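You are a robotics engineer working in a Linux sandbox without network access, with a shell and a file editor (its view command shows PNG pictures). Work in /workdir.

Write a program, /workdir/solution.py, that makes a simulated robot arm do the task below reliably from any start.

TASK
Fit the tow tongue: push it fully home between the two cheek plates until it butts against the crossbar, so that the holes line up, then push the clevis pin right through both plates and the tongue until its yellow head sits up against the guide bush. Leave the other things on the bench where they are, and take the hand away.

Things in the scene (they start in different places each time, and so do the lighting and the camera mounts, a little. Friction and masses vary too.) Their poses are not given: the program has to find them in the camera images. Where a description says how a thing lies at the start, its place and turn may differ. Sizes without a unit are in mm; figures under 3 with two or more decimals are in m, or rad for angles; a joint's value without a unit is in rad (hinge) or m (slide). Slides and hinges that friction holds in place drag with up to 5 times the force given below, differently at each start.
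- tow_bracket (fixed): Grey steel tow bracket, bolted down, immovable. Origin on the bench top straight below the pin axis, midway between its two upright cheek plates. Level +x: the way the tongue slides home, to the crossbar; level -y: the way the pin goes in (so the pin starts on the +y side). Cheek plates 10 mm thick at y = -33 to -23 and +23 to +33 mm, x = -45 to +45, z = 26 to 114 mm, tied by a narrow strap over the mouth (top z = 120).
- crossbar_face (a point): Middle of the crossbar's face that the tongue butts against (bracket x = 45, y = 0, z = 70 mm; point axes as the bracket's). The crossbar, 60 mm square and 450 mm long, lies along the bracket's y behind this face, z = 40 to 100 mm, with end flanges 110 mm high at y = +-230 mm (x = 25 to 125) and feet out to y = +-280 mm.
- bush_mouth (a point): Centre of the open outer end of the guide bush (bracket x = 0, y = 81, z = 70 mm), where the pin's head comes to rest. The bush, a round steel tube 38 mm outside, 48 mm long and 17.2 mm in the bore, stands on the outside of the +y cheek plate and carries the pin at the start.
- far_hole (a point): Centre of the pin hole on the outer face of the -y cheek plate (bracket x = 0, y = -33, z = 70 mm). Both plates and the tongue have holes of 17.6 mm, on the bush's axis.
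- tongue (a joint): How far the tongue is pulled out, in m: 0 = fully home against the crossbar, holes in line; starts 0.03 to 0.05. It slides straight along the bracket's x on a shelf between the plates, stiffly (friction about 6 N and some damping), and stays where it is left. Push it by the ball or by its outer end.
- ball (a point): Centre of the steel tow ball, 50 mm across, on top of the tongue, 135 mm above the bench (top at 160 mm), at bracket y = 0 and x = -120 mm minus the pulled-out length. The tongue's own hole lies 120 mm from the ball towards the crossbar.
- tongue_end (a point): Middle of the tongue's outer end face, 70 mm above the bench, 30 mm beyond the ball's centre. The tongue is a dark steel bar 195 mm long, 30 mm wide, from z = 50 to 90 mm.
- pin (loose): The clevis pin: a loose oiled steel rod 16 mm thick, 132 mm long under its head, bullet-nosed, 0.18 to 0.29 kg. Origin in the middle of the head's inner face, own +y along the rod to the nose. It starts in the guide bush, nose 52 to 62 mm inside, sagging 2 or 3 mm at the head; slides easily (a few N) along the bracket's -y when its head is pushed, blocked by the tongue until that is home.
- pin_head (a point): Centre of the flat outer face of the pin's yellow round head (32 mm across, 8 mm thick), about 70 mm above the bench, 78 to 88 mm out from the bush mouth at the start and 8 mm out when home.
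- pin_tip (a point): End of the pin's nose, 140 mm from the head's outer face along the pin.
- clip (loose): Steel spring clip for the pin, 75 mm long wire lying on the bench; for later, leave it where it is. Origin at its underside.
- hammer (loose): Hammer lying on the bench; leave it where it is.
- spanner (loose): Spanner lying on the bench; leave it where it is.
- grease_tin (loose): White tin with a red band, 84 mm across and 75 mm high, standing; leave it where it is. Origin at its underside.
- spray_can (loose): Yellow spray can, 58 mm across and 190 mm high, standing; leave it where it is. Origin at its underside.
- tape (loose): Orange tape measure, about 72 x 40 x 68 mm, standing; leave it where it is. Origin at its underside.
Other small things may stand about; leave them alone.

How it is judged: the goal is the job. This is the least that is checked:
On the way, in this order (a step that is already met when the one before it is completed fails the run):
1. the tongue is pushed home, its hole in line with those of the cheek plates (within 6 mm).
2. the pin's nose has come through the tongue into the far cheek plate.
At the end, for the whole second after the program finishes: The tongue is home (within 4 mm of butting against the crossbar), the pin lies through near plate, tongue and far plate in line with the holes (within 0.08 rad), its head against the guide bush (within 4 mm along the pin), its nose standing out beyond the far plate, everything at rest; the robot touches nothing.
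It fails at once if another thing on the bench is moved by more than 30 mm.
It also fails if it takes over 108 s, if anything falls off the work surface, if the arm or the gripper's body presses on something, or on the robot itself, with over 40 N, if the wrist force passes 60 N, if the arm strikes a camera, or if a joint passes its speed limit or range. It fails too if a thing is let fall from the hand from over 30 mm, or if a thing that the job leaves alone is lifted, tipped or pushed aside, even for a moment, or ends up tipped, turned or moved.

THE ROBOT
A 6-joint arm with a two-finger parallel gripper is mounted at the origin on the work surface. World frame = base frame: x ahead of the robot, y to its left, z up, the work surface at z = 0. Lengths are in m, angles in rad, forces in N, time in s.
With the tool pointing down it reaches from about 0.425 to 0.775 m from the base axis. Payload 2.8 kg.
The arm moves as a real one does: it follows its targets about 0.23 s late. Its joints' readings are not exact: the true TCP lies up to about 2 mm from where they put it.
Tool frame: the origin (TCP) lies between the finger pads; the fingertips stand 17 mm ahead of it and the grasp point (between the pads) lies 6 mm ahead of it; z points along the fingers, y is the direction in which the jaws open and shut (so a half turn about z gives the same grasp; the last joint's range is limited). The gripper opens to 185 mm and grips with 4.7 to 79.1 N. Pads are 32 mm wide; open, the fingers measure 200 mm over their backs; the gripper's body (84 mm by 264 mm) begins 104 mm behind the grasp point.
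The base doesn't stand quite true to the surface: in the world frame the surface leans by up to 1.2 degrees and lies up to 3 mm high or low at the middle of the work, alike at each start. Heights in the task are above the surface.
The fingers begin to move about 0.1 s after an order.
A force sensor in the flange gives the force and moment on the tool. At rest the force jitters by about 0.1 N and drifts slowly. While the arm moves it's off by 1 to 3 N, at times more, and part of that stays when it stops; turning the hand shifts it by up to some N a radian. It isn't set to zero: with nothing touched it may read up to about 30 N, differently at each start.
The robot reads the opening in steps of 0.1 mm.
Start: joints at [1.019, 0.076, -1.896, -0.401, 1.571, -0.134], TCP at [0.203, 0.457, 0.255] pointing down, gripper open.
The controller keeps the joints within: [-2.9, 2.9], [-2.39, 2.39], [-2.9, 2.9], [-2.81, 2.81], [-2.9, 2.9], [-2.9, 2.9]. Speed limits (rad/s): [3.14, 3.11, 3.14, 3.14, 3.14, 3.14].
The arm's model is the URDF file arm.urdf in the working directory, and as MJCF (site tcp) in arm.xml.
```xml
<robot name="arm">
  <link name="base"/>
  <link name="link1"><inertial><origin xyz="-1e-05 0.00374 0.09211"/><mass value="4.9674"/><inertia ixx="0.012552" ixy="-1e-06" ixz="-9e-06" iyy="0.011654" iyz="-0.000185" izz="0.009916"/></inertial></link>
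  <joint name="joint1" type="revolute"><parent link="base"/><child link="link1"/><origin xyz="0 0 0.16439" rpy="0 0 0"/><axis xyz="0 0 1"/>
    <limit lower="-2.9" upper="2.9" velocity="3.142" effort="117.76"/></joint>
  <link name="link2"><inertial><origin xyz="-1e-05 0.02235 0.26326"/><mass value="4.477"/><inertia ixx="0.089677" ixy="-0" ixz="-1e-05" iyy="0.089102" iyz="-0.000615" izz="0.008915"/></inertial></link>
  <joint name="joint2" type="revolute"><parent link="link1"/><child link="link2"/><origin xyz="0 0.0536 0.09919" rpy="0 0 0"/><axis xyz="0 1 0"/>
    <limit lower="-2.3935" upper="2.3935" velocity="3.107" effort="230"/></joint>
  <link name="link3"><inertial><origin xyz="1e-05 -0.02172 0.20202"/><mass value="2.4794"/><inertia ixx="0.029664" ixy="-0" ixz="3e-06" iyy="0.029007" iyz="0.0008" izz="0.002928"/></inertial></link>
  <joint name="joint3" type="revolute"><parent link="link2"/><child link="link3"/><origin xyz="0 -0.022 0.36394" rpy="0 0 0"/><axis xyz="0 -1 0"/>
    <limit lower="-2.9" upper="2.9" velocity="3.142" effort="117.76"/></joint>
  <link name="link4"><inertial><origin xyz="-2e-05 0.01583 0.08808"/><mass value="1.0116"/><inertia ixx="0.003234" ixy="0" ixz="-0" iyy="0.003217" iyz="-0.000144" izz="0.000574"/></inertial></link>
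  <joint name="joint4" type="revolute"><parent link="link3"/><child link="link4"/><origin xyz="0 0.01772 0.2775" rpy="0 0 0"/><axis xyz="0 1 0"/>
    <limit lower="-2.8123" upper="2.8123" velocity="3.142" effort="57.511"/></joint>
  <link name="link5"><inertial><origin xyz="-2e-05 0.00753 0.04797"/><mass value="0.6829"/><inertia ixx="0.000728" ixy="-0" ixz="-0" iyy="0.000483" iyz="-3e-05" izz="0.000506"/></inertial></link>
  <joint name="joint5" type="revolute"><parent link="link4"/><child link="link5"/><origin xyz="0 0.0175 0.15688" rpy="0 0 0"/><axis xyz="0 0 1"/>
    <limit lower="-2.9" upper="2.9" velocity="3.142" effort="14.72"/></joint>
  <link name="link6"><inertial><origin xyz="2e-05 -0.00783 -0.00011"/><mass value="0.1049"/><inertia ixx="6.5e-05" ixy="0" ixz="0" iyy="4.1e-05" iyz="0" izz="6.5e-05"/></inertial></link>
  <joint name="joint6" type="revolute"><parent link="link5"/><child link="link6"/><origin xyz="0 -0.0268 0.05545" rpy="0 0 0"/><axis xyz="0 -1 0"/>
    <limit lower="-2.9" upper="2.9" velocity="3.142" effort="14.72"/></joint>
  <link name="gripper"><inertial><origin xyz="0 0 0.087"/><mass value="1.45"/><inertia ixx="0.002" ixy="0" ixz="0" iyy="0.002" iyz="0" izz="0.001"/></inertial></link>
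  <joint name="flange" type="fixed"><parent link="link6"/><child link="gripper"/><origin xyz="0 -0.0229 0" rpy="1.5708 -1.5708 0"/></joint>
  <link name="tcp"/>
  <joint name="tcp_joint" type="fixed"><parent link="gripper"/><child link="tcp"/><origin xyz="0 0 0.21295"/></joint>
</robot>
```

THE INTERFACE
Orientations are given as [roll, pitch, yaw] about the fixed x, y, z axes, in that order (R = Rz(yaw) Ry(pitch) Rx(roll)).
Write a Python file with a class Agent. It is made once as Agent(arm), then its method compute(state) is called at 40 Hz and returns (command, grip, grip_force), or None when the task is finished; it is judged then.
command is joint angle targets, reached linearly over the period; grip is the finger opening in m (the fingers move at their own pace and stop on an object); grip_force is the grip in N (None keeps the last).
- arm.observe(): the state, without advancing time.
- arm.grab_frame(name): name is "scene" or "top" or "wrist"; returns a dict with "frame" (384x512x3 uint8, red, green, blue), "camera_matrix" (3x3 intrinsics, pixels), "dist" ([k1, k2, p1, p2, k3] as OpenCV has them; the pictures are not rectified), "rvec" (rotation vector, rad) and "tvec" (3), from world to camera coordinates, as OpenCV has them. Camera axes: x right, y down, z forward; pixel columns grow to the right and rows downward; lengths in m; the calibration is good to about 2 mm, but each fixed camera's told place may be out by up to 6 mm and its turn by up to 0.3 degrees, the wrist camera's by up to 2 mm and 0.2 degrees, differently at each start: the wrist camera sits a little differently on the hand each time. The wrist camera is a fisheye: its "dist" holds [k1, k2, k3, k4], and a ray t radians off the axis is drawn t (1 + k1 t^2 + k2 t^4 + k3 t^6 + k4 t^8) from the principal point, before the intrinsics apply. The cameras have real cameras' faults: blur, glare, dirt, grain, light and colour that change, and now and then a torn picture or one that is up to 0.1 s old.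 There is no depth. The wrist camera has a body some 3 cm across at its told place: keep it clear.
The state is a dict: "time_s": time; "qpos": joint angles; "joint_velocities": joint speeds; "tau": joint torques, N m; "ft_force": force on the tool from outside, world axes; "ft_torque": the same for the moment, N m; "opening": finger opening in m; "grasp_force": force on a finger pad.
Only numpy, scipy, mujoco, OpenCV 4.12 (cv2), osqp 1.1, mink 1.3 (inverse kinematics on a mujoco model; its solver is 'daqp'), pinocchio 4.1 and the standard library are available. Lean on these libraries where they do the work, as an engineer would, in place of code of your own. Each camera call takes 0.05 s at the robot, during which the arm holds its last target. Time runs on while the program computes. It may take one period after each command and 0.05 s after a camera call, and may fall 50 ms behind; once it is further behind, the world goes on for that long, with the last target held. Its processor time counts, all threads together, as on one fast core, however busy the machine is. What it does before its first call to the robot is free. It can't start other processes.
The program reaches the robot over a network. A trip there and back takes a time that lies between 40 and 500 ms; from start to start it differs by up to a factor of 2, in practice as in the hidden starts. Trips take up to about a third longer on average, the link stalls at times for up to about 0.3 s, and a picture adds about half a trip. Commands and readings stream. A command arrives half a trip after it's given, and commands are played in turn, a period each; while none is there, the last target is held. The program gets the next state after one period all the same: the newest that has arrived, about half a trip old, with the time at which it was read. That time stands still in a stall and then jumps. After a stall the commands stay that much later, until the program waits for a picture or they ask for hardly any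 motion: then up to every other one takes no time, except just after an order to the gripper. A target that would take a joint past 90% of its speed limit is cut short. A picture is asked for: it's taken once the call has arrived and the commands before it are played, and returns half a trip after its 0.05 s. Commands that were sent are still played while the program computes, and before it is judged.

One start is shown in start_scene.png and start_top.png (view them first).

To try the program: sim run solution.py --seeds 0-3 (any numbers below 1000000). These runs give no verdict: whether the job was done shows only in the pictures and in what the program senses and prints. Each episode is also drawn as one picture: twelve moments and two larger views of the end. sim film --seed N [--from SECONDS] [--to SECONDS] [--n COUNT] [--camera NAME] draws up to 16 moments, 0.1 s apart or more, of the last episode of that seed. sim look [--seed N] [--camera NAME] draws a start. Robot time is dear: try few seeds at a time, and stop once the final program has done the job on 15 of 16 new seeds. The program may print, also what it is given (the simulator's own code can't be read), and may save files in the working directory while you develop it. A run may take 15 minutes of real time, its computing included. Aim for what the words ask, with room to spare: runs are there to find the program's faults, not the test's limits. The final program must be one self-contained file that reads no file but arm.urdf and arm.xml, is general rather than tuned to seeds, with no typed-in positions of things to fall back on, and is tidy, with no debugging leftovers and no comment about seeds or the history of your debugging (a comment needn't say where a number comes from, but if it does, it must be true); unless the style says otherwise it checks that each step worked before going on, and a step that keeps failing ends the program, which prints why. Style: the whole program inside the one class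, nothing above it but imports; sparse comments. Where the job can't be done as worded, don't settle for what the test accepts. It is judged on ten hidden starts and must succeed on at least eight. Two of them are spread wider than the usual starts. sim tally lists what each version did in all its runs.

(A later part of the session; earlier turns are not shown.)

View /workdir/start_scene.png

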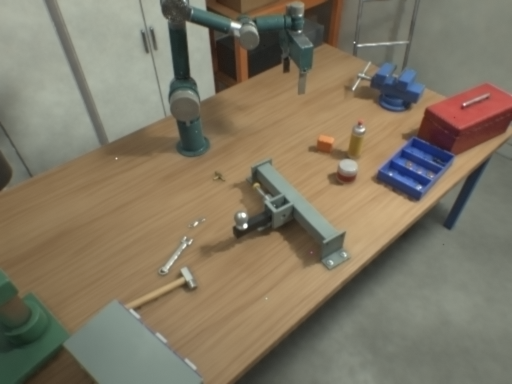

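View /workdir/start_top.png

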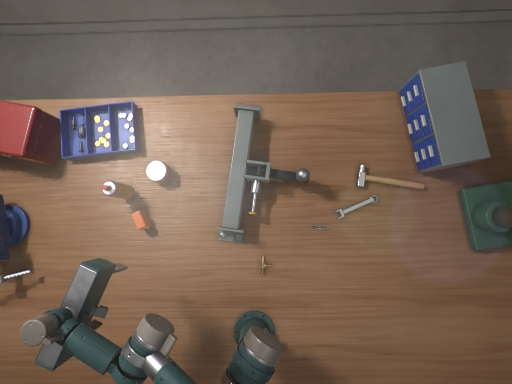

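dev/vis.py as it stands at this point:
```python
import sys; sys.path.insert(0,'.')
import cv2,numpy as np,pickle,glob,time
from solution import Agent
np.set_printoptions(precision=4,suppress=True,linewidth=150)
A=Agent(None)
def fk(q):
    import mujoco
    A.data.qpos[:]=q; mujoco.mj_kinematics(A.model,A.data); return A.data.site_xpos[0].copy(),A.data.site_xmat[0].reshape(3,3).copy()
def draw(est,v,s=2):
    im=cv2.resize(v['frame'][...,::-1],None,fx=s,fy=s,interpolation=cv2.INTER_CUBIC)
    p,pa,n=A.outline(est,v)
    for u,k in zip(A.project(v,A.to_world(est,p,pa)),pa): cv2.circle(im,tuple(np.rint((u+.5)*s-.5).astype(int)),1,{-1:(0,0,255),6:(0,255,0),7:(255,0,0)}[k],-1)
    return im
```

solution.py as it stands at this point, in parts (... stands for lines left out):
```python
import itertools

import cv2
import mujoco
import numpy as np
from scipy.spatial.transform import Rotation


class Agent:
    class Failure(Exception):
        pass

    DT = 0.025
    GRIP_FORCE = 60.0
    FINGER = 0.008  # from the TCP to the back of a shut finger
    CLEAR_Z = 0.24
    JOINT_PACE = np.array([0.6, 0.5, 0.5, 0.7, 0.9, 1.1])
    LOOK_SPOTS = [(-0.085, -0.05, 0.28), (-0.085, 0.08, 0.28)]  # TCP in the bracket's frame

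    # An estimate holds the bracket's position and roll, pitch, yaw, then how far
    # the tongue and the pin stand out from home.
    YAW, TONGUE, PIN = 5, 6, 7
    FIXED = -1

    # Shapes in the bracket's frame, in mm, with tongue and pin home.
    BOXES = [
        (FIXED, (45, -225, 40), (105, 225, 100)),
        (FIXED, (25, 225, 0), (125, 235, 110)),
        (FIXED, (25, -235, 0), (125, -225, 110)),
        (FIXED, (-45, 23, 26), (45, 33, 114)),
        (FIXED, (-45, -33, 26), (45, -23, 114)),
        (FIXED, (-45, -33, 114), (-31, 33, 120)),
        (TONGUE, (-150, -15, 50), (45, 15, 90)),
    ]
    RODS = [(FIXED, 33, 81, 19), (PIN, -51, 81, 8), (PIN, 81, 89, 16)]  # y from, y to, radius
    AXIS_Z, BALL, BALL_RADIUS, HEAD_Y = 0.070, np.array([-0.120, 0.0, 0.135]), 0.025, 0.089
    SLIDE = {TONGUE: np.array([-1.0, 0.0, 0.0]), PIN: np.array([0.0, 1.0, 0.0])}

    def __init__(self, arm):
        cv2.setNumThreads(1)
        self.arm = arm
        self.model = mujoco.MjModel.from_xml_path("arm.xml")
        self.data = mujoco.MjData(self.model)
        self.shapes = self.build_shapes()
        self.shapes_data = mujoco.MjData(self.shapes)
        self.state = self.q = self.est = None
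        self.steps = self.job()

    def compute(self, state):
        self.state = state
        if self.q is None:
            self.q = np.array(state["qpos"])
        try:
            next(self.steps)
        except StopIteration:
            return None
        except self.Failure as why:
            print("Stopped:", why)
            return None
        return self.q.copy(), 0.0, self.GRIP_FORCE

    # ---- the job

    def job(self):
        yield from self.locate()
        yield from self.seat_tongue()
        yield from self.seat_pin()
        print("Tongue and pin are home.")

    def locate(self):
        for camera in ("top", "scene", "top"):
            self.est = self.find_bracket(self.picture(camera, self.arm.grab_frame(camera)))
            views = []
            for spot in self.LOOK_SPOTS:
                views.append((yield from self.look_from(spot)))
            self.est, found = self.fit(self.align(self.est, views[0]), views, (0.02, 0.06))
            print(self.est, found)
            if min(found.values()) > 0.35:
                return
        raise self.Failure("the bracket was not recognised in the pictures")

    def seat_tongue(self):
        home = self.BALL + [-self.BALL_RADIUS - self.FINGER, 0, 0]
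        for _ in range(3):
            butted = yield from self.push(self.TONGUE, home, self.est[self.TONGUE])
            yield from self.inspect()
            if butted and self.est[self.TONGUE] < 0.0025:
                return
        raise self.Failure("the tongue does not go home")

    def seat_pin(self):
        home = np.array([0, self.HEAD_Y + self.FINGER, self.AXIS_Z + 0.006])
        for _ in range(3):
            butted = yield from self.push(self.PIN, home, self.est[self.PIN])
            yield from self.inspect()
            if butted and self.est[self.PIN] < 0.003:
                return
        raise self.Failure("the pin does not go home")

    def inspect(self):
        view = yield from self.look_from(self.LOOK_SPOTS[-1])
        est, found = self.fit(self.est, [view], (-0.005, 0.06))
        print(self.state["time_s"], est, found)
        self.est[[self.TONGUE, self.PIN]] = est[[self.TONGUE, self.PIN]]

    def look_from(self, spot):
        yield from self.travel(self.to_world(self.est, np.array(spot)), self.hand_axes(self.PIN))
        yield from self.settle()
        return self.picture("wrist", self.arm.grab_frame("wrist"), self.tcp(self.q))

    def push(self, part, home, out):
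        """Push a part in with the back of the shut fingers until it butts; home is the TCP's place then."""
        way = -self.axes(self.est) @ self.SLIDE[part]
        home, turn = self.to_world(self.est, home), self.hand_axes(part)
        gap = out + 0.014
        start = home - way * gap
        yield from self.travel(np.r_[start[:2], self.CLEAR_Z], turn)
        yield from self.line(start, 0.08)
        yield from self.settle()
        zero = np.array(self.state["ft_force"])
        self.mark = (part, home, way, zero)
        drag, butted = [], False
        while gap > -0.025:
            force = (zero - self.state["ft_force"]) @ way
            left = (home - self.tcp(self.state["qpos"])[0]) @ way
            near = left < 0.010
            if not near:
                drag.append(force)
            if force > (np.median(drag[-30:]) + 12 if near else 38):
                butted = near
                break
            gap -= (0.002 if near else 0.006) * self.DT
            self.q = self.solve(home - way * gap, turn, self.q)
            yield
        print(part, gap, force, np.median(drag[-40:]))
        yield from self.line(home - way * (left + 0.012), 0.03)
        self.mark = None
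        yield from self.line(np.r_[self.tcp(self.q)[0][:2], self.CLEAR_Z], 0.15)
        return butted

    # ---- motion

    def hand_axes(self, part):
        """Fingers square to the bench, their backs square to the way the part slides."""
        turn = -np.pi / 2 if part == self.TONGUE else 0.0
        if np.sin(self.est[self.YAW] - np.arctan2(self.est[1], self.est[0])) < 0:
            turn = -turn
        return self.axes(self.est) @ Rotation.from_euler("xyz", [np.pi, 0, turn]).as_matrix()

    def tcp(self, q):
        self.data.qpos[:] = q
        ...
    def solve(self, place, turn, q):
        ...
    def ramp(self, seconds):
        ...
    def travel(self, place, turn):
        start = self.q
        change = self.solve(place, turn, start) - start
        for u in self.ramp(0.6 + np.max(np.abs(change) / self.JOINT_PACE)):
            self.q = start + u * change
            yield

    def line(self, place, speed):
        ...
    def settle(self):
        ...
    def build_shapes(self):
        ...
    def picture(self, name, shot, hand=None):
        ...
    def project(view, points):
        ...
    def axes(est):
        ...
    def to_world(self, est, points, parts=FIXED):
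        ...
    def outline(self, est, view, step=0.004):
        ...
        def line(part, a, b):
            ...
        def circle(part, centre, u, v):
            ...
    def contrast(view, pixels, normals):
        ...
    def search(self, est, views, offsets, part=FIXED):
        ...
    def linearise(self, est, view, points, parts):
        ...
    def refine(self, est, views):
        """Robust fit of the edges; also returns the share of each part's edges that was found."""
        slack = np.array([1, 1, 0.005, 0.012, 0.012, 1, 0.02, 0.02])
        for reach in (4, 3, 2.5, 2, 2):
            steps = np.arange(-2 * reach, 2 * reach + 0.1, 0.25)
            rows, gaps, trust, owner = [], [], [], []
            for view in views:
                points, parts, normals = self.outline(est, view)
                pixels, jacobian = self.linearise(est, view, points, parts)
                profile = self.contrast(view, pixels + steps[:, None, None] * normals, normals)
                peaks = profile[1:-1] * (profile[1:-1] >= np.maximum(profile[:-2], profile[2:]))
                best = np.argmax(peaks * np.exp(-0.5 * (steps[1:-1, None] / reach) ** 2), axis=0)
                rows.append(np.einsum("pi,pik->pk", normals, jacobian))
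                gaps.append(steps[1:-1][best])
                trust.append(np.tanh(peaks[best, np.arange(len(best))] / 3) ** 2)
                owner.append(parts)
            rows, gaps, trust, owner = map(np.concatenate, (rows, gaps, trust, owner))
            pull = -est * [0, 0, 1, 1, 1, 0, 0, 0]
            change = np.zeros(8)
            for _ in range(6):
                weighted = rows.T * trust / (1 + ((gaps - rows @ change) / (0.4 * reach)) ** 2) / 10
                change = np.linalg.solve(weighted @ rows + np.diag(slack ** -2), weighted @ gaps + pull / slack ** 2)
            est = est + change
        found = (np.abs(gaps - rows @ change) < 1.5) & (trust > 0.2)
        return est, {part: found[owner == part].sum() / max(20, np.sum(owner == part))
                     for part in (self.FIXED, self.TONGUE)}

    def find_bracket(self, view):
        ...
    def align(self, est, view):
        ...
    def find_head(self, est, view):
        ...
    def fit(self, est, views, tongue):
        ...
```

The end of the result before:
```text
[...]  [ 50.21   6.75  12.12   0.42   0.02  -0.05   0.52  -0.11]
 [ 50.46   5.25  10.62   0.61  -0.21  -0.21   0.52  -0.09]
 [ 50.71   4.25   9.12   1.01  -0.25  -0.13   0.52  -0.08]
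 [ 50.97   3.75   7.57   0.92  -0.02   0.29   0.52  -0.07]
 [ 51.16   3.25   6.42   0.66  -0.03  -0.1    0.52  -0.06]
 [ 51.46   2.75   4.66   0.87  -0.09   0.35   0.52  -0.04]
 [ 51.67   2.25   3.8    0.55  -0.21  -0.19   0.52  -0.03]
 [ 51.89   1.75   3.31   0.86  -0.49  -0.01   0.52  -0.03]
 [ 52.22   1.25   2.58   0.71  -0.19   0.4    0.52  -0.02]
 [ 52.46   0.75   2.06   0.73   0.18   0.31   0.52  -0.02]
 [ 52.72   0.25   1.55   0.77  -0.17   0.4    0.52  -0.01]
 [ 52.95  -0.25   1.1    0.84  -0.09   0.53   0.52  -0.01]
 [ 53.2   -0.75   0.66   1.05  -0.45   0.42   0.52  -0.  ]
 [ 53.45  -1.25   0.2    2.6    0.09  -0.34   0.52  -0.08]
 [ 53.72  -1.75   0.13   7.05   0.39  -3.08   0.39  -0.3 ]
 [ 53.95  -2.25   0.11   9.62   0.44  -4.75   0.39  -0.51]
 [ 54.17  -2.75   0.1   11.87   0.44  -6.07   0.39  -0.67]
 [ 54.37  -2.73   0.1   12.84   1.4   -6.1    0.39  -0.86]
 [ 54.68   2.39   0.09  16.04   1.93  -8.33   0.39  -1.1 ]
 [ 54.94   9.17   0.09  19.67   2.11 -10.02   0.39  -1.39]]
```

```bash
cd /workdir; python - <<'E'
s=open('solution.py').read()
a=s.index("    def job(self):"); b=s.index("    # ---- motion")
s=s[:a]+'''    def job(self):
        yield from self.locate()
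        yield from self.seat(self.TONGUE)
        yield from self.seat(self.PIN)
        print("Tongue and pin are home.")

    def locate(self):
        for camera in ("top", "scene", "top"):
            self.est = self.find_bracket(self.picture(camera, self.arm.grab_frame(camera)))
            if not 0.4 < np.linalg.norm(self.est[:2]) < 0.85:
                continue
            views = []
            for spot in self.LOOK_SPOTS:
                views.append((yield from self.look_from(spot)))
            self.est, clear = self.fit(self.align(self.est, views[0]), views)
            if clear:
                return
        raise self.Failure("the bracket was not recognised in the pictures")

    def seat(self, part):
        task = self.PUSHES[part]
        out, drag = max(task["out"], self.est[part]), 0.0
        for attempt in range(3):
            butted, out, drag = yield from self.push(part, out, drag, self.BUTT_FORCE + 4 * attempt)
            if butted and (yield from self.looks_home(part)):
                return
            print(f"The {task['name']} is not confirmed home; the finger stopped {out * 1000:.0f} mm short.")
        raise self.Failure(f"the {task['name']} does not go home")

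    def looks_home(self, part):
        for _ in range(3):
            est, clear = self.fit(self.est, [(yield from self.look_from(self.LOOK_SPOTS[-1]))])
            if clear and abs(est[part]) < self.HOME_WITHIN:
                return True
        return False

    def look_from(self, spot):
        yield from self.travel(self.to_world(self.est, np.array(spot)), self.hand_axes(self.PIN))
        yield from self.settle()
        return self.picture("wrist", self.arm.grab_frame("wrist"), self.tcp(self.q))

    def push(self, part, out, drag, margin):
        """Push a part with the back of the shut fingers until it resists by margin more than its drag.

        Returns whether it butted near home, how far short the finger stopped, and the drag felt.
        """
        task = self.PUSHES[part]
        way = -self.axes(self.est) @ self.SLIDE[part]
        home = self.to_world(self.est, np.array(task["face"])) - way * self.FINGER
        turn = self.hand_axes(part)
        target = home - way * (out + self.STAND_OFF)
        yield from self.travel(np.r_[target[:2], self.CLEAR_Z], turn)
        yield from self.line(target, 0.1)
        yield from self.settle()

        zero = np.array(self.state["ft_force"])
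        felt, aside, butted = [drag], np.zeros(3), False
        while True:
            force = self.state["ft_force"] - zero
            against = -force @ way
            left = (home - self.tcp(self.state["qpos"])[0]) @ way
            near = left < self.CREEP_ZONE
            if not near:
                felt.append(against)
            elif against > max(drag, np.median(felt[-30:])) + margin:
                butted = True
                break
            overrun = left < -self.CREEP_ZONE or (target - home) @ way > 0.03
            if overrun or np.linalg.norm(force) > (self.MAX_FORCE if near else task["block"]):
                break
            # The arm gives under load; yield sideways so that the finger only pushes along the slide.
            sideways = force + against * way
            sideways *= max(0, 1 - 2 / (np.linalg.norm(sideways) + 1e-9))
            aside = np.clip(aside + 7e-5 * sideways * self.DT, -0.004, 0.004)
            target = target + way * (self.CREEP if near else task["speed"]) * self.DT
            self.q = self.solve(target + aside, turn, self.q)
            yield

        yield from self.line(home - way * (left + self.STAND_OFF), 0.05)
        yield from self.line(np.r_[self.tcp(self.q)[0][:2], self.CLEAR_Z], 0.15)
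        return butted, max(left, 0), max(drag, np.median(felt[-30:]))

'''+s[b:]
a=s.index("    DT = 0.025"); b=s.index("    def __init__")
s=s[:a]+'''    # An estimate holds the bracket's position and roll, pitch, yaw, then how far
    # the tongue and the pin stand out from home. A part is named by its index in it.
    YAW, TONGUE, PIN, FIXED = 5, 6, 7, -1
    SLIDE = {TONGUE: np.array([-1.0, 0.0, 0.0]), PIN: np.array([0.0, 1.0, 0.0])}

    # Shapes in the bracket's frame with tongue and pin home; BOXES and RODS in mm.
    BOXES = [
        (FIXED, (45, -225, 40), (105, 225, 100)),
        (FIXED, (25, 225, 0), (125, 235, 110)),
        (FIXED, (25, -235, 0), (125, -225, 110)),
        (FIXED, (-45, 23, 26), (45, 33, 114)),
        (FIXED, (-45, -33, 26), (45, -23, 114)),
        (FIXED, (-45, -33, 114), (-31, 33, 120)),
        (TONGUE, (-150, -15, 50), (45, 15, 90)),
    ]
    RODS = [(FIXED, 33, 81, 19), (PIN, -51, 81, 8), (PIN, 81, 89, 16)]  # y from, y to, radius
    AXIS_Z, HEAD_Y = 0.070, 0.089
    BALL, BALL_RADIUS = np.array([-0.120, 0.0, 0.135]), 0.025

    # face: the point pushed, when home; out: furthest out at the start; block: force that means a jam.
    PUSHES = {
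        TONGUE: dict(name="tongue", face=BALL - [BALL_RADIUS, 0, 0], out=0.05, speed=0.006, block=42),
        PIN: dict(name="pin", face=(0, HEAD_Y, AXIS_Z + 0.004), out=0.08, speed=0.005, block=14),
    }
    CREEP, CREEP_ZONE, STAND_OFF, HOME_WITHIN = 0.0015, 0.010, 0.011, 0.0025
    BUTT_FORCE, MAX_FORCE, GRIP_FORCE = 8.0, 48.0, 60.0
    FINGER = 0.008  # from the TCP to the back of a shut finger
    CLEAR_Z = 0.24
    LOOK_SPOTS = [(-0.085, -0.05, 0.28), (-0.085, 0.08, 0.28)]  # TCP in the bracket's frame
    JOINT_PACE = np.array([0.6, 0.5, 0.5, 0.7, 0.9, 1.1])
    DT = 0.025

'''+s[b:]
s=s[:s.index("    def fit(")]+'''    def fit(self, est, views):
        """Fit bracket, tongue and pin; also returns whether all three were seen clearly."""
        for _ in range(2):
            offsets = np.outer(np.arange(-0.008, 0.065, 0.0005) - est[self.TONGUE], np.eye(8)[self.TONGUE])
            est = self.search(est, views, offsets, self.TONGUE)
            est[self.PIN], _ = self.find_head(est, views[-1])
            est, found = self.refine(est, views)
        est[self.PIN], yellow = self.find_head(est, views[-1])
        return est, found[self.FIXED] > 0.35 and found[self.TONGUE] > 0.25 and yellow > 3
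'''
s=s.replace("pull = -est * [0, 0, 1, 1, 1, 0, 0, 0]","to_level = -est * [0, 0, 1, 1, 1, 0, 0, 0] / slack ** 2").replace("pull / slack ** 2","to_level")
s=s.replace("""        start = self.q
        change = self.solve(place, turn, start) - start
""","""        start = self.q
        change = self.solve(place, turn, start) - start
""")
open('solution.py','w').write(s)
E
cat > dev/mk.sh <<'E'
sed -e 's/^class Agent:/class Base:/' \
 -e 's/^        felt, aside, butted = .*/&; self.mark=(part,home,way,zero)/' \
 -e 's/^        yield from self.line(np.r_\[self.tcp.*/        self.mark=None; print("push",part,butted,"left %.1f drag %.1f aside"%(left*1e3,np.median(felt[-30:])),aside*1e3)\n&/' \
 -e 's/^        return est, found\[self.FIXED.*/        print("fit t=%.0f"%self.state["time_s"],est,np.round([*found.values(),yellow],2))\n&/' solution.py > dev/rec.py
cat >> dev/rec.py <<'P'

import pickle, time
np.set_printoptions(precision=4,suppress=True,linewidth=200)
class Agent(Base):
    def __init__(s,arm):
        super().__init__(arm); s.tr=[]; s.pics=[]; s.mark=None
    def picture(s,name,shot,hand=None):
        s.pics.append((name,shot,hand,None if s.est is None else s.est.copy())); return super().picture(name,shot,hand)
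    def compute(s,st):
        r=super().compute(st); s.tr.append((s.q.copy(),st,s.mark))
        if r is None or (st["time_s"]>105 and len(s.tr)%40==0):
            n=f'dev/log_{time.time()*100:.0f}.pk'; print(n); pickle.dump((s.pics,s.tr),open(n,'wb'))
        return r
P
E
sed 's/^class Agent:/class Base:/' solution.py > dev/reach.py; cat >> dev/reach.py <<'E'
np.set_printoptions(precision=3,suppress=True,linewidth=200)
class Agent(Base):
    def job(s):
        az=-0.65; u=np.array([np.cos(az),np.sin(az),0]); R=Rotation.from_euler('xyz',[np.pi,0,az+1.57]).as_matrix()
        yield from s.travel(u*.42+[0,0,.26],R); yield from s.line(u*.42+[0,0,.07],.15)
        for r in (.40,.38,.365,.35,.335):
            yield from s.line(u*r+[0,0,.07],.03); yield from s.settle()
            print(r,s.q,(s.state['qpos']-s.q)*1e3,s.state['tau'],s.state['ft_force'])
E
sim run dev/reach.py --seeds 2; bash dev/mk.sh; sim run dev/rec.py --seeds 11,13,29
```

```text
seed 2: ran (15.68 s)
  peaks (forces smoothed over 0.04 s; joint_speed as a share of its limit): {'wrist_N': 0.86, 'joint_speed': 0.29}
  printed:
    0.4 [-0.818  0.356 -2.585 -1.371  1.571 -1.738] [0.029 0.143 0.249 0.099 0.006 0.019] [ -4.919 -29.01    1.961  -8.173  -0.065  -0.707] [ -0.363  -6.172 -21.071]
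    0.38 [-0.827  0.337 -2.655 -1.421  1.571 -1.747] [0.035 0.088 0.263 0.108 0.01  0.022] [ -4.914 -27.696   1.314  -8.157  -0.093  -0.709] [ -0.429  -6.539 -21.116]
    0.365 [-0.834  0.325 -2.707 -1.461  1.571 -1.754] [0.033 0.073 0.251 0.115 0.008 0.028] [ -4.905 -26.753   0.787  -8.162  -0.124  -0.713] [ -0.463  -6.4   -21.451]
    0.35 [-0.842  0.316 -2.76  -1.505  1.571 -1.762] [0.036 0.05  0.258 0.119 0.013 0.025] [ -4.9   -25.843   0.205  -8.168  -0.157  -0.715] [ -0.325  -6.228 -21.009]
    0.335 [-0.851  0.311 -2.814 -1.554  1.571 -1.771] [0.026 0.018 0.16  0.061 0.012 0.01 ] [ -4.9   -24.979  -0.448  -8.168  -0.183  -0.702] [ -0.233  -6.241 -21.468]
seed 2 drawn, picture: /workdir/pics/film_4_2.png
1 run
seed 11: ran (64.45 s, 2.33 s of it while the program computed)
  peaks (forces smoothed over 0.04 s; joint_speed as a share of its limit): {'wrist_N': 25.26, 'joint_speed': 0.34}
  printed:
    fit t=7 [ 0.6017  0.1452 -0.0041 -0.0111  0.0113  1.0181  0.0341  0.0705] [ 0.79  0.71 27.74]
    push 6 True left 0.8 drag 12.9 aside [-0.5846  0.375   1.0809]
    fit t=32 [ 0.6012  0.1451 -0.0025 -0.0106  0.0133  1.0181  0.0003  0.07  ] [ 0.76  0.46 25.99]
    push 7 True left 2.2 drag 1.1 aside [-0.0114 -0.0174  0.0508]
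    fit t=62 [ 0.6012  0.1453 -0.0022 -0.0096  0.0132  1.0169  0.0003  0.    ] [ 0.74  0.47 34.33]
    Tongue and pin are home.
    dev/log_179921547650.pk
seed 13: ran (64.88 s, 1.86 s of it while the program computed)
  peaks (forces smoothed over 0.04 s; joint_speed as a share of its limit): {'wrist_N': 20.77, 'joint_speed': 0.35}
  printed:
    fit t=8 [ 0.6352  0.0683 -0.0018 -0.0123  0.0119  1.1808  0.0327  0.0755] [ 0.78  0.62 31.51]
    push 6 True left 2.8 drag 10.3 aside [-0.7598  0.323   0.8314]
    fit t=33 [ 0.635   0.0682 -0.0004 -0.0129  0.0112  1.1807  0.0009  0.0755] [ 0.77  0.49 31.28]
    push 7 True left 2.2 drag 0.7 aside [-0.0033 -0.0067  0.0381]
    fit t=62 [ 0.6349  0.0683 -0.0004 -0.0123  0.0109  1.1806  0.0008  0.    ] [ 0.73  0.49 29.45]
    Tongue and pin are home.
    dev/log_179921547886.pk
seed 29: ran (66.43 s, 1.31 s of it while the program computed)
  peaks (forces smoothed over 0.04 s; joint_speed as a share of its limit): {'wrist_N': 24.73, 'joint_speed': 0.35}
  printed:
    fit t=8 [ 0.5315  0.1479 -0.0032 -0.0067  0.013   1.1861  0.0339  0.0735] [ 0.7   0.62 25.63]
    push 6 True left 1.7 drag 12.5 aside [-0.7122  0.3025  1.0068]
    fit t=32 [ 0.5308  0.148  -0.002  -0.0035  0.0127  1.1866  0.0016  0.073 ] [ 0.7   0.52 26.94]
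    push 7 True left 0.6 drag 0.4 aside [-0.0038 -0.009   0.0196]
    fit t=64 [ 0.5309  0.1482 -0.0019 -0.0037  0.0108  1.1862  0.0018  0.    ] [ 0.69  0.54 31.66]
    Tongue and pin are home.
    dev/log_179921548179.pk
seed 11 drawn, picture: /workdir/pics/film_7_11.png
seed 13 drawn, picture: /workdir/pics/film_7_13.png
seed 29 drawn, picture: /workdir/pics/film_7_29.png
3 run
```

```bash
cd /workdir; cat > dev/t2.py <<'E'
from vis import *
ims=[]
for fn in sys.argv[1:]:
    pics,tr=pickle.load(open(fn,'rb'))
    n,sh,h,e=pics[-1]; v=A.picture(n,sh,h); f,c=A.fit(e,[v]); print(f)
    ims.append(np.vstack([cv2.resize(sh['frame'][...,::-1],None,fx=4,fy=4,interpolation=cv2.INTER_CUBIC)[200:1100,900:1600],draw(f,v,4)[200:1100,900:1600]]))
cv2.imwrite('m.png',np.hstack(ims))
E
python dev/t2.py $(ls dev/log_* | tail -3)
```

View /workdir/m.png

View /workdir/pics/film_7_29.png

```text
[ 0.6012  0.1453 -0.0022 -0.0096  0.0132  1.0169  0.0003  0.    ]
[ 0.6349  0.0683 -0.0004 -0.0123  0.0109  1.1806  0.0008  0.    ]
[ 0.5309  0.1482 -0.0019 -0.0037  0.0108  1.1862  0.0018  0.    ]
```

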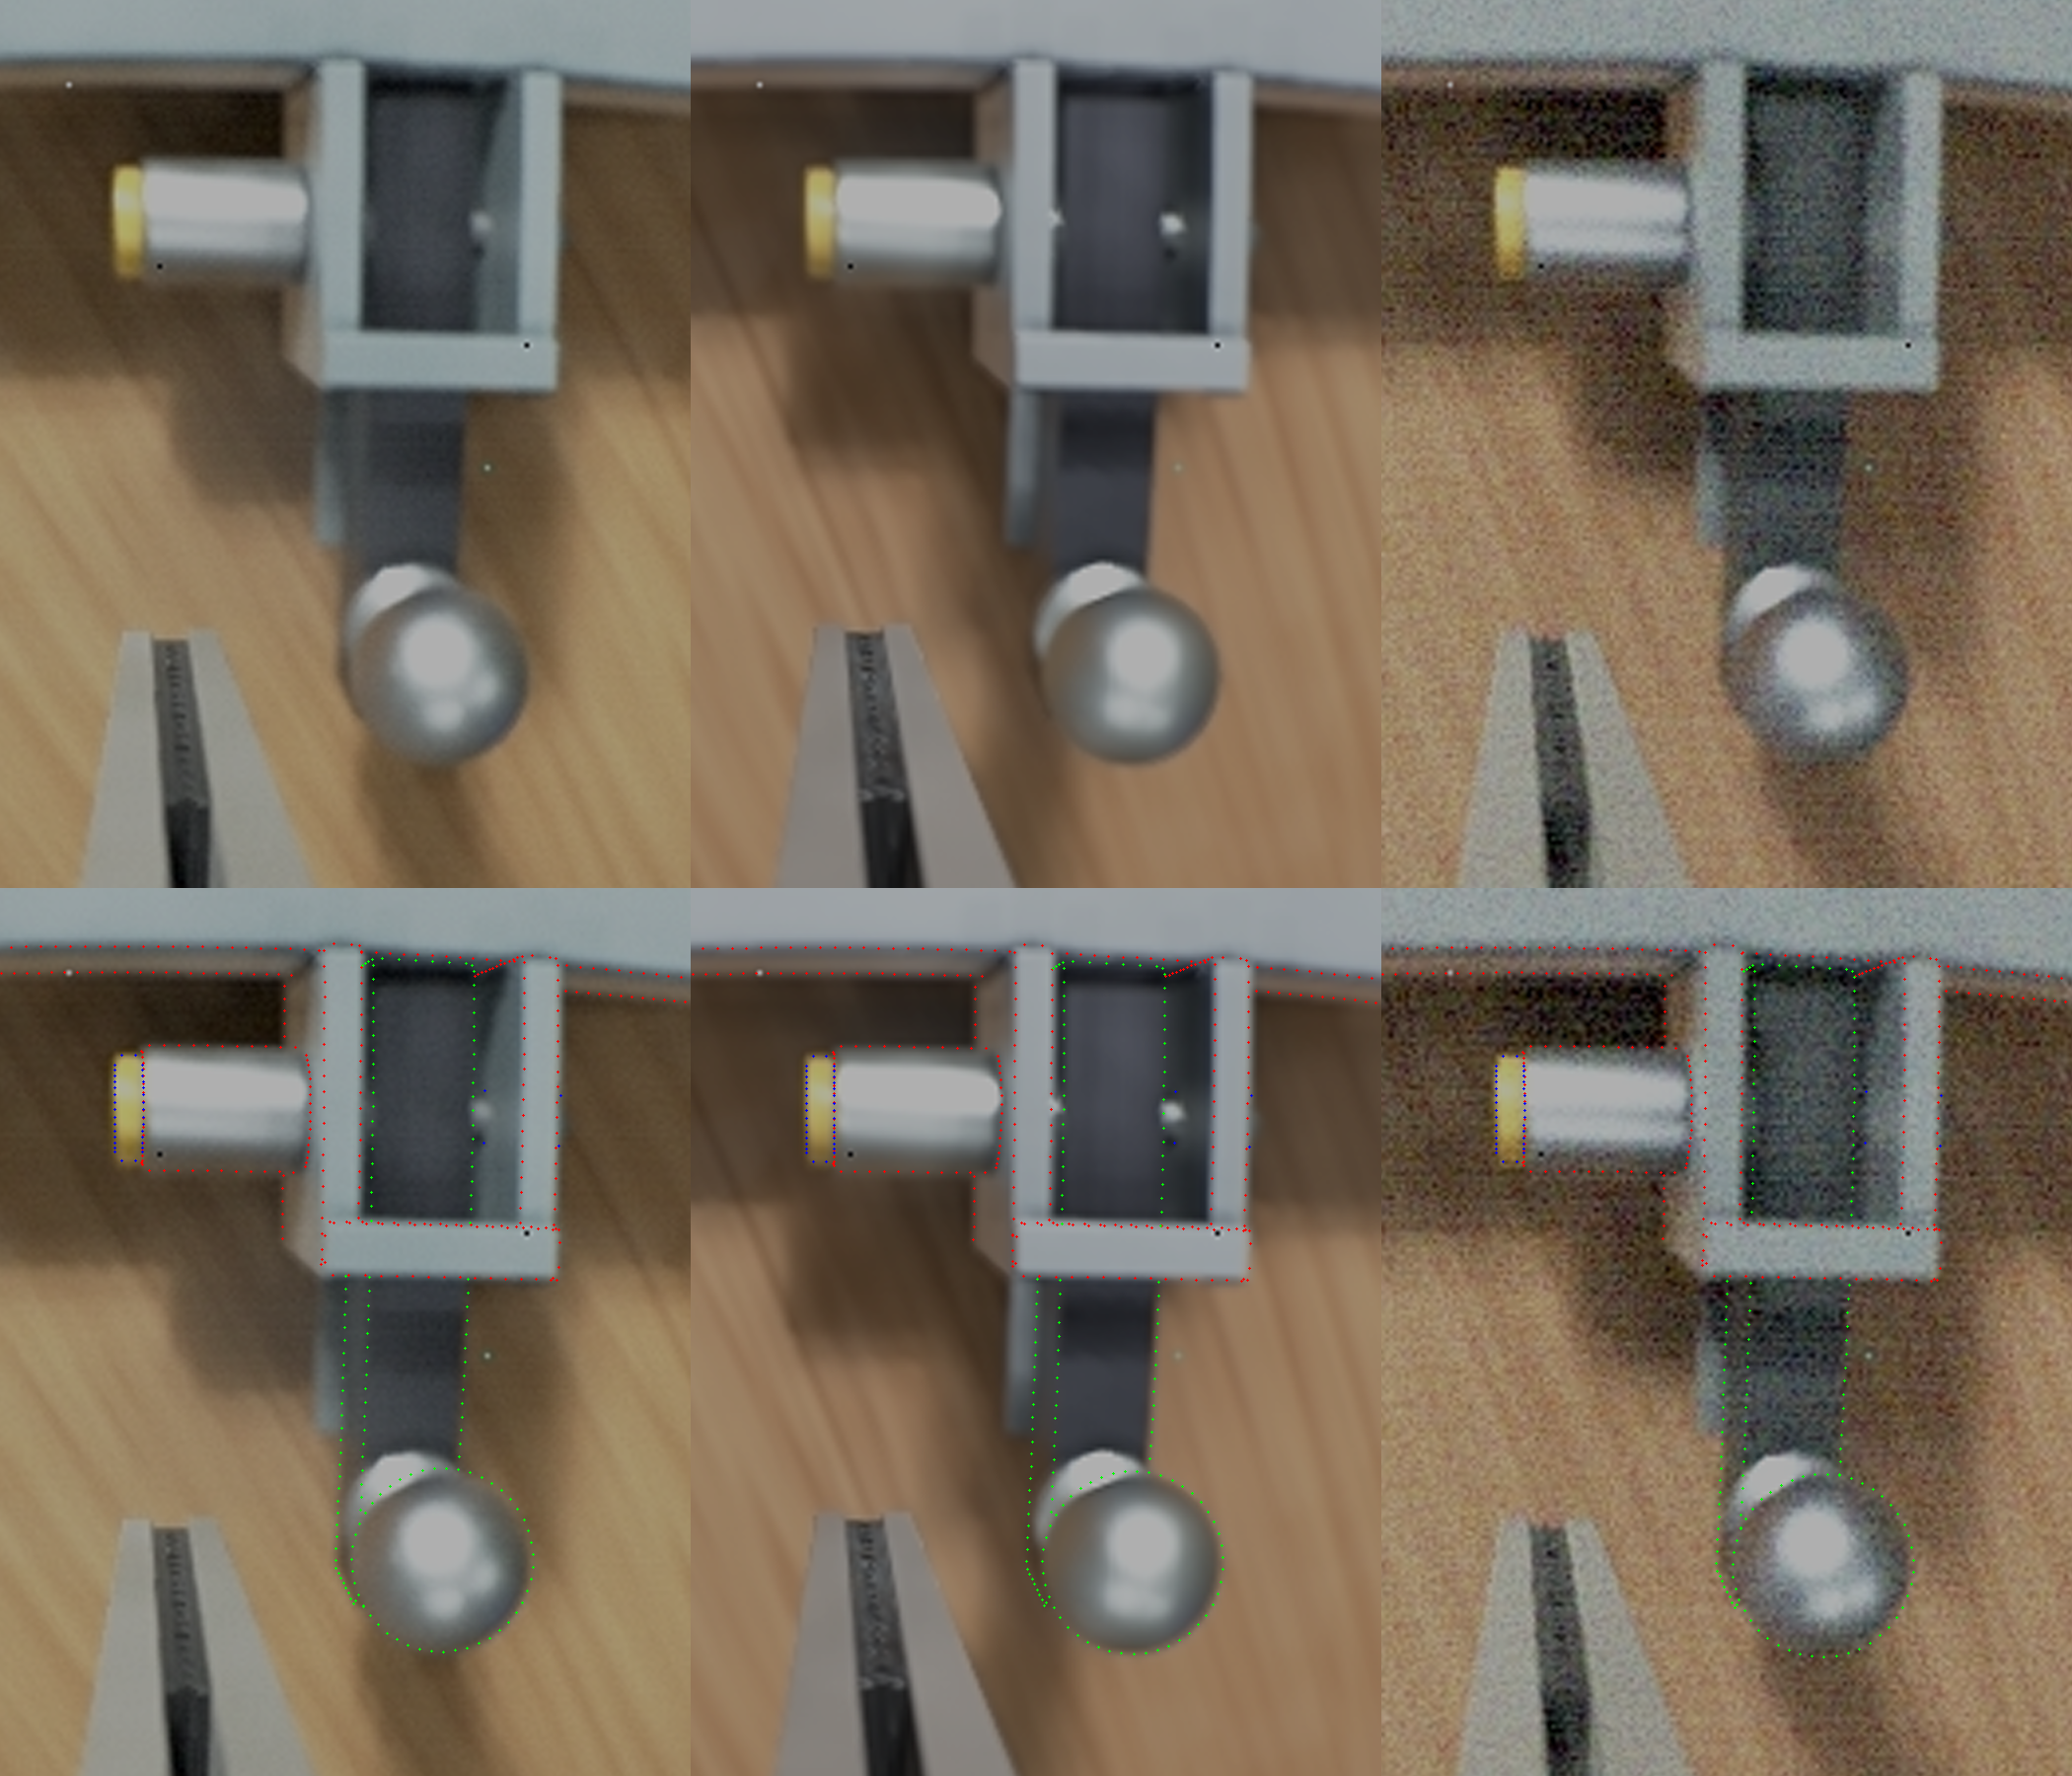

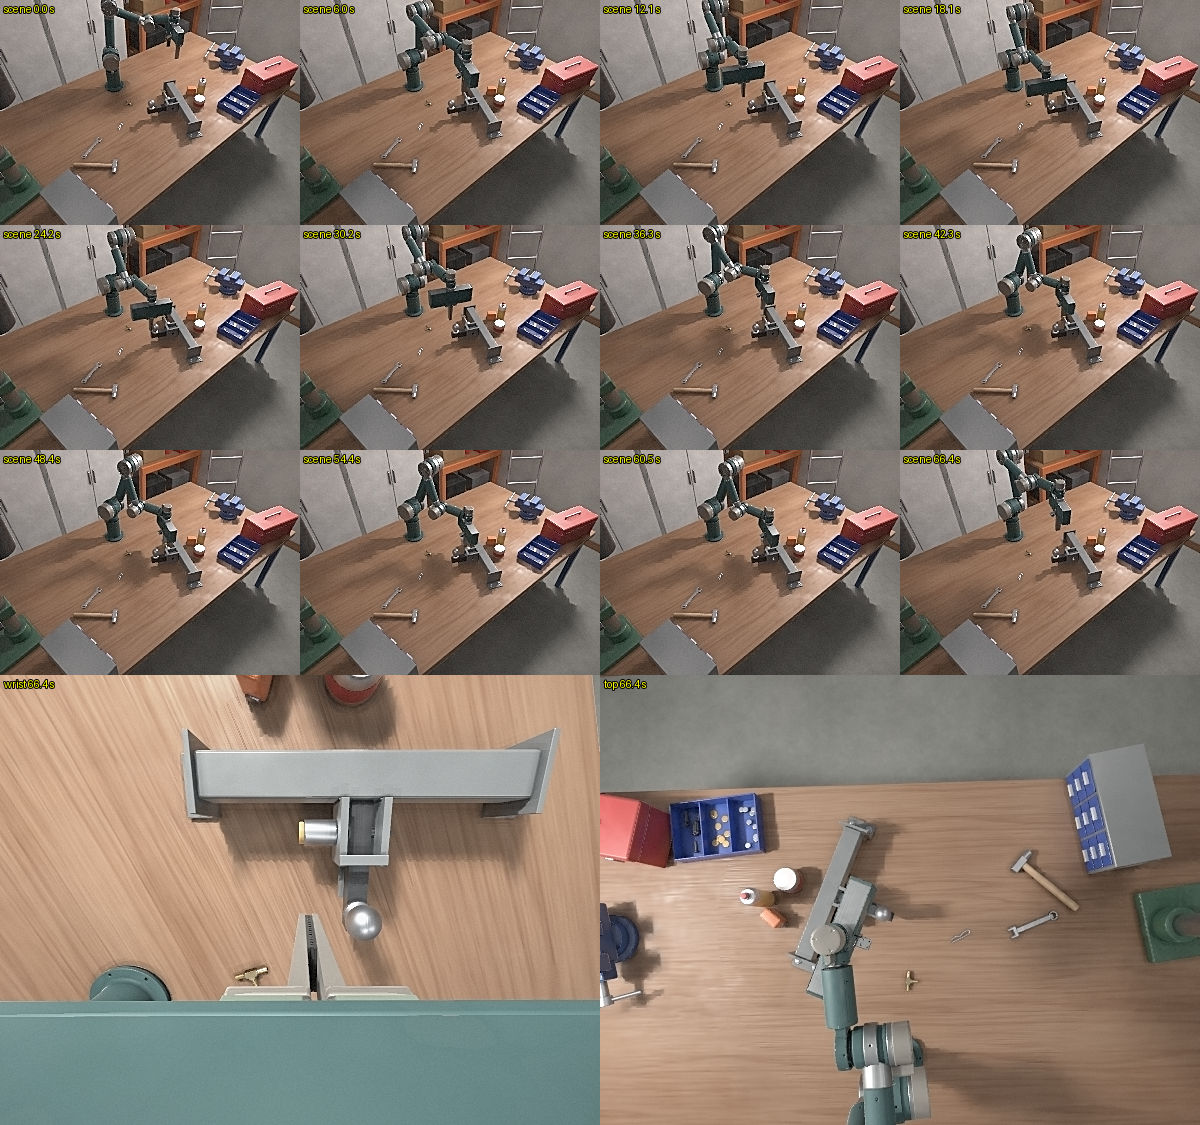

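```bash
cd /workdir; python - <<'E'
s=open('solution.py').read()
def rep(a,b):
    global s
    assert a in s,a
    s=s.replace(a,b)
rep("""    # face: the point pushed, when home; out: furthest out at the start; block: force that means a jam.
""","""    # face: the point pushed, when home; out: furthest out at the start; jam: force that stops the
    # push short of home; within: how near home the camera must then see the part.
""")
rep("speed=0.006, block=42)","speed=0.006, jam=42, within=0.0035)")
rep("speed=0.005, block=14)","speed=0.005, jam=14, within=0.0025)")
rep('task["block"]','task["jam"]')
rep("CREEP, CREEP_ZONE, STAND_OFF, HOME_WITHIN = 0.0015, 0.010, 0.011, 0.0025","CREEP, CREEP_ZONE, STAND_OFF = 0.0015, 0.010, 0.011")
rep("    CLEAR_Z = 0.24\n","    CLEAR_Z, LOOK_REACH = 0.24, 0.74\n")
rep("""        print("Tongue and pin are home.")\n""","")
rep("""            if butted and (yield from self.looks_home(part)):
                return
""","""            seen = (yield from self.confirm_home(part)) if butted else None
            if seen is not None:
                print(f"The {task['name']} is home: it dragged {drag:.0f} N, butted, and is seen {seen * 1000:.1f} mm out.")
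                return
""")
rep("def looks_home","def confirm_home")
rep("""abs(est[part]) < self.HOME_WITHIN:
                return True
        return False""","""abs(est[part]) < self.PUSHES[part]["within"]:
                return est[part]
        return None""")
rep("""        yield from self.travel(self.to_world(self.est, np.array(spot)), self.hand_axes(self.PIN))
""","""        place = self.to_world(self.est, np.array(spot))
        place[:2] *= min(1, self.LOOK_REACH / np.linalg.norm(place[:2]))
        yield from self.travel(place, self.hand_axes(self.PIN))
""")
open('solution.py','w').write(s)
E
cat > dev/t3.py <<'E'
from vis import *
rng=np.random.default_rng(0)
for fn in sorted(glob.glob('dev/log_*')):
    pics,tr=pickle.load(open(fn,'rb'))
    e0=pics[1][3]; ef=pics[3][3]; print(fn,'coarse err',(e0-ef)[[0,1,5]], 'min tip z before descent',min(fk(r[1]['qpos'])[0][2]-.017 for r in tr[:250]).round(3))
    for k in range(5):
        V=[]
        for i,(n,sh,h,_) in enumerate(pics[1:3]):
            f=sh['frame'].astype(float)
            if k==1: f=f*1.9
            if k==2: f=f*.4+rng.normal(0,6,f.shape)
            if k==3: f=cv2.GaussianBlur(f,(0,0),2)
            if k==4 and i==0: f[130:]=np.roll(f[130:],14,1)
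            V.append(A.picture(n,dict(sh,frame=f.clip(0,255).astype(np.uint8)),h))
        e=e0.copy(); e[[0,1,5]]=ef[[0,1,5]]+rng.choice([-1,1],3)*[.02,.02,.045]
        f,c=A.fit(A.align(e,V[0]),V); print('  ',k,c,((f-ef)*1e3).round(1))
# reach over a wider spread than seen
q0=np.array([1.019,0.076,-1.896,-0.401,1.571,-0.134]); bad=0;low=1
for k in range(400):
    r,az,rel=rng.uniform(.51,.74),rng.uniform(-.4,.5),rng.uniform(.5,2.1)
    A.est=np.array([r*np.cos(az),r*np.sin(az),0,0,0,az+rel,.04,.075]); A.q=q0.copy()
    try:
        for sp,part in [(A.LOOK_SPOTS[0],7),(A.LOOK_SPOTS[1],7),((-.215,0,.24),6),((-.15,0,.24),6),(A.LOOK_SPOTS[1],7),((0,.188,.24),7)]:
            p=A.to_world(A.est,np.array(sp))
            if sp[2]>.25: p[:2]*=min(1,.74/np.linalg.norm(p[:2]))
            for _ in A.travel(p,A.hand_axes(part)): low=min(low,A.tcp(A.q)[0][2]-.017)
        A.solve(A.to_world(A.est,np.array([0,.188,.074])),A.hand_axes(7),A.q)
    except A.Failure as x: bad+=1; print(round(r,3),round(rel,2),x)
print(bad,low)
E
python dev/t3.py
```

```text
dev/log_179921529438.pk coarse err [-0.003  -0.0015 -0.0061] min tip z before descent 0.238
   0 True [ 0.   0.   0.  -0.1 -0.   0.  -0.  -0.1]
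   1 True [ 0.2 -0.   0.2 -0.7 -1.4 -1.2 -0.1 -0.1]
   2 True [ 0.1  0.8  0.1  2.2 -6.3  2.4  0.6  0.4]
   3 True [-0.   0.3  0.5  2.1 -1.2  1.  -0.1 -0.1]
   4 True [-0.1 -0.1  0.2 -0.4  1.2 -0.3 -0.1 -0.1]
dev/log_179921547650.pk coarse err [-0.0057  0.0028 -0.0233] min tip z before descent 0.238
   0 True [-0.   0.  -0.   0.1 -0.   0.   0.   0. ]
   1 True [ 0.   0.2  0.6  0.9 -1.2  0.2 -0.1  0. ]
   2 True [-0.1  0.4 -0.2  4.1 -0.6  2.8  0.2 -0.5]
   3 True [-0.   0.1 -0.2  1.5  0.8  1.  -0.2  0. ]
   4 True [-0.1 -0.1  0.2 -1.1  0.5 -0.4 -0.2  0. ]
dev/log_179921547886.pk coarse err [0.0008 0.0037 0.0234] min tip z before descent 0.238
   0 True [-0. -0.  0. -0. -0. -0. -0.  0.]
   1 True [ 0.1  0.2  0.4 -0.4 -3.8 -0.1 -0.1  0. ]
   2 True [ 0.2  0.3  0.6  0.8 -2.   0.2  0.4  0.5]
   3 True [-0.1  0.2  0.1  1.2 -1.5  0.5 -0.2  0. ]
   4 True [ 0.  -0.  -0.  -0.1  0.1  0.2 -0.   0. ]
dev/log_179921548179.pk coarse err [-0.0035  0.0001  0.0182] min tip z before descent 0.238
   0 True [ 0.  -0.   0.  -0.   0.1 -0.  -0.   0. ]
   1 True [ 0.   0.1  0.5 -0.  -2.6 -0.1 -0.4  0.5]
   2 True [-0.3  0.4 -0.2  4.1 -3.   2.6  0.7  0. ]
   3 True [-0.5  0.   0.4  4.3  0.9  1.3 -0.4  0. ]
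   4 True [-0.  -0.1  0.1 -0.5  1.5 -0.2 -0.1  0. ]
0.738 1.98 the hand cannot reach [ 0.776 -0.338  0.24 ]
0.697 2.06 the hand cannot reach [ 0.805 -0.157  0.24 ]
0.712 2.02 the hand cannot reach [0.802 0.205 0.24 ]
0.709 2.04 the hand cannot reach [ 0.717 -0.416  0.24 ]
0.715 2.08 the hand cannot reach [ 0.771 -0.337  0.24 ]
0.696 2.08 the hand cannot reach [ 0.822 -0.036  0.24 ]
0.704 1.99 the hand cannot reach [ 0.769 -0.272  0.24 ]
0.723 1.9 the hand cannot reach [ 0.655 -0.491  0.24 ]
0.711 2.04 the hand cannot reach [0.81  0.188 0.24 ]
0.694 2.04 the hand cannot reach [ 0.724 -0.371  0.24 ]
10 0.22299901342148698
```

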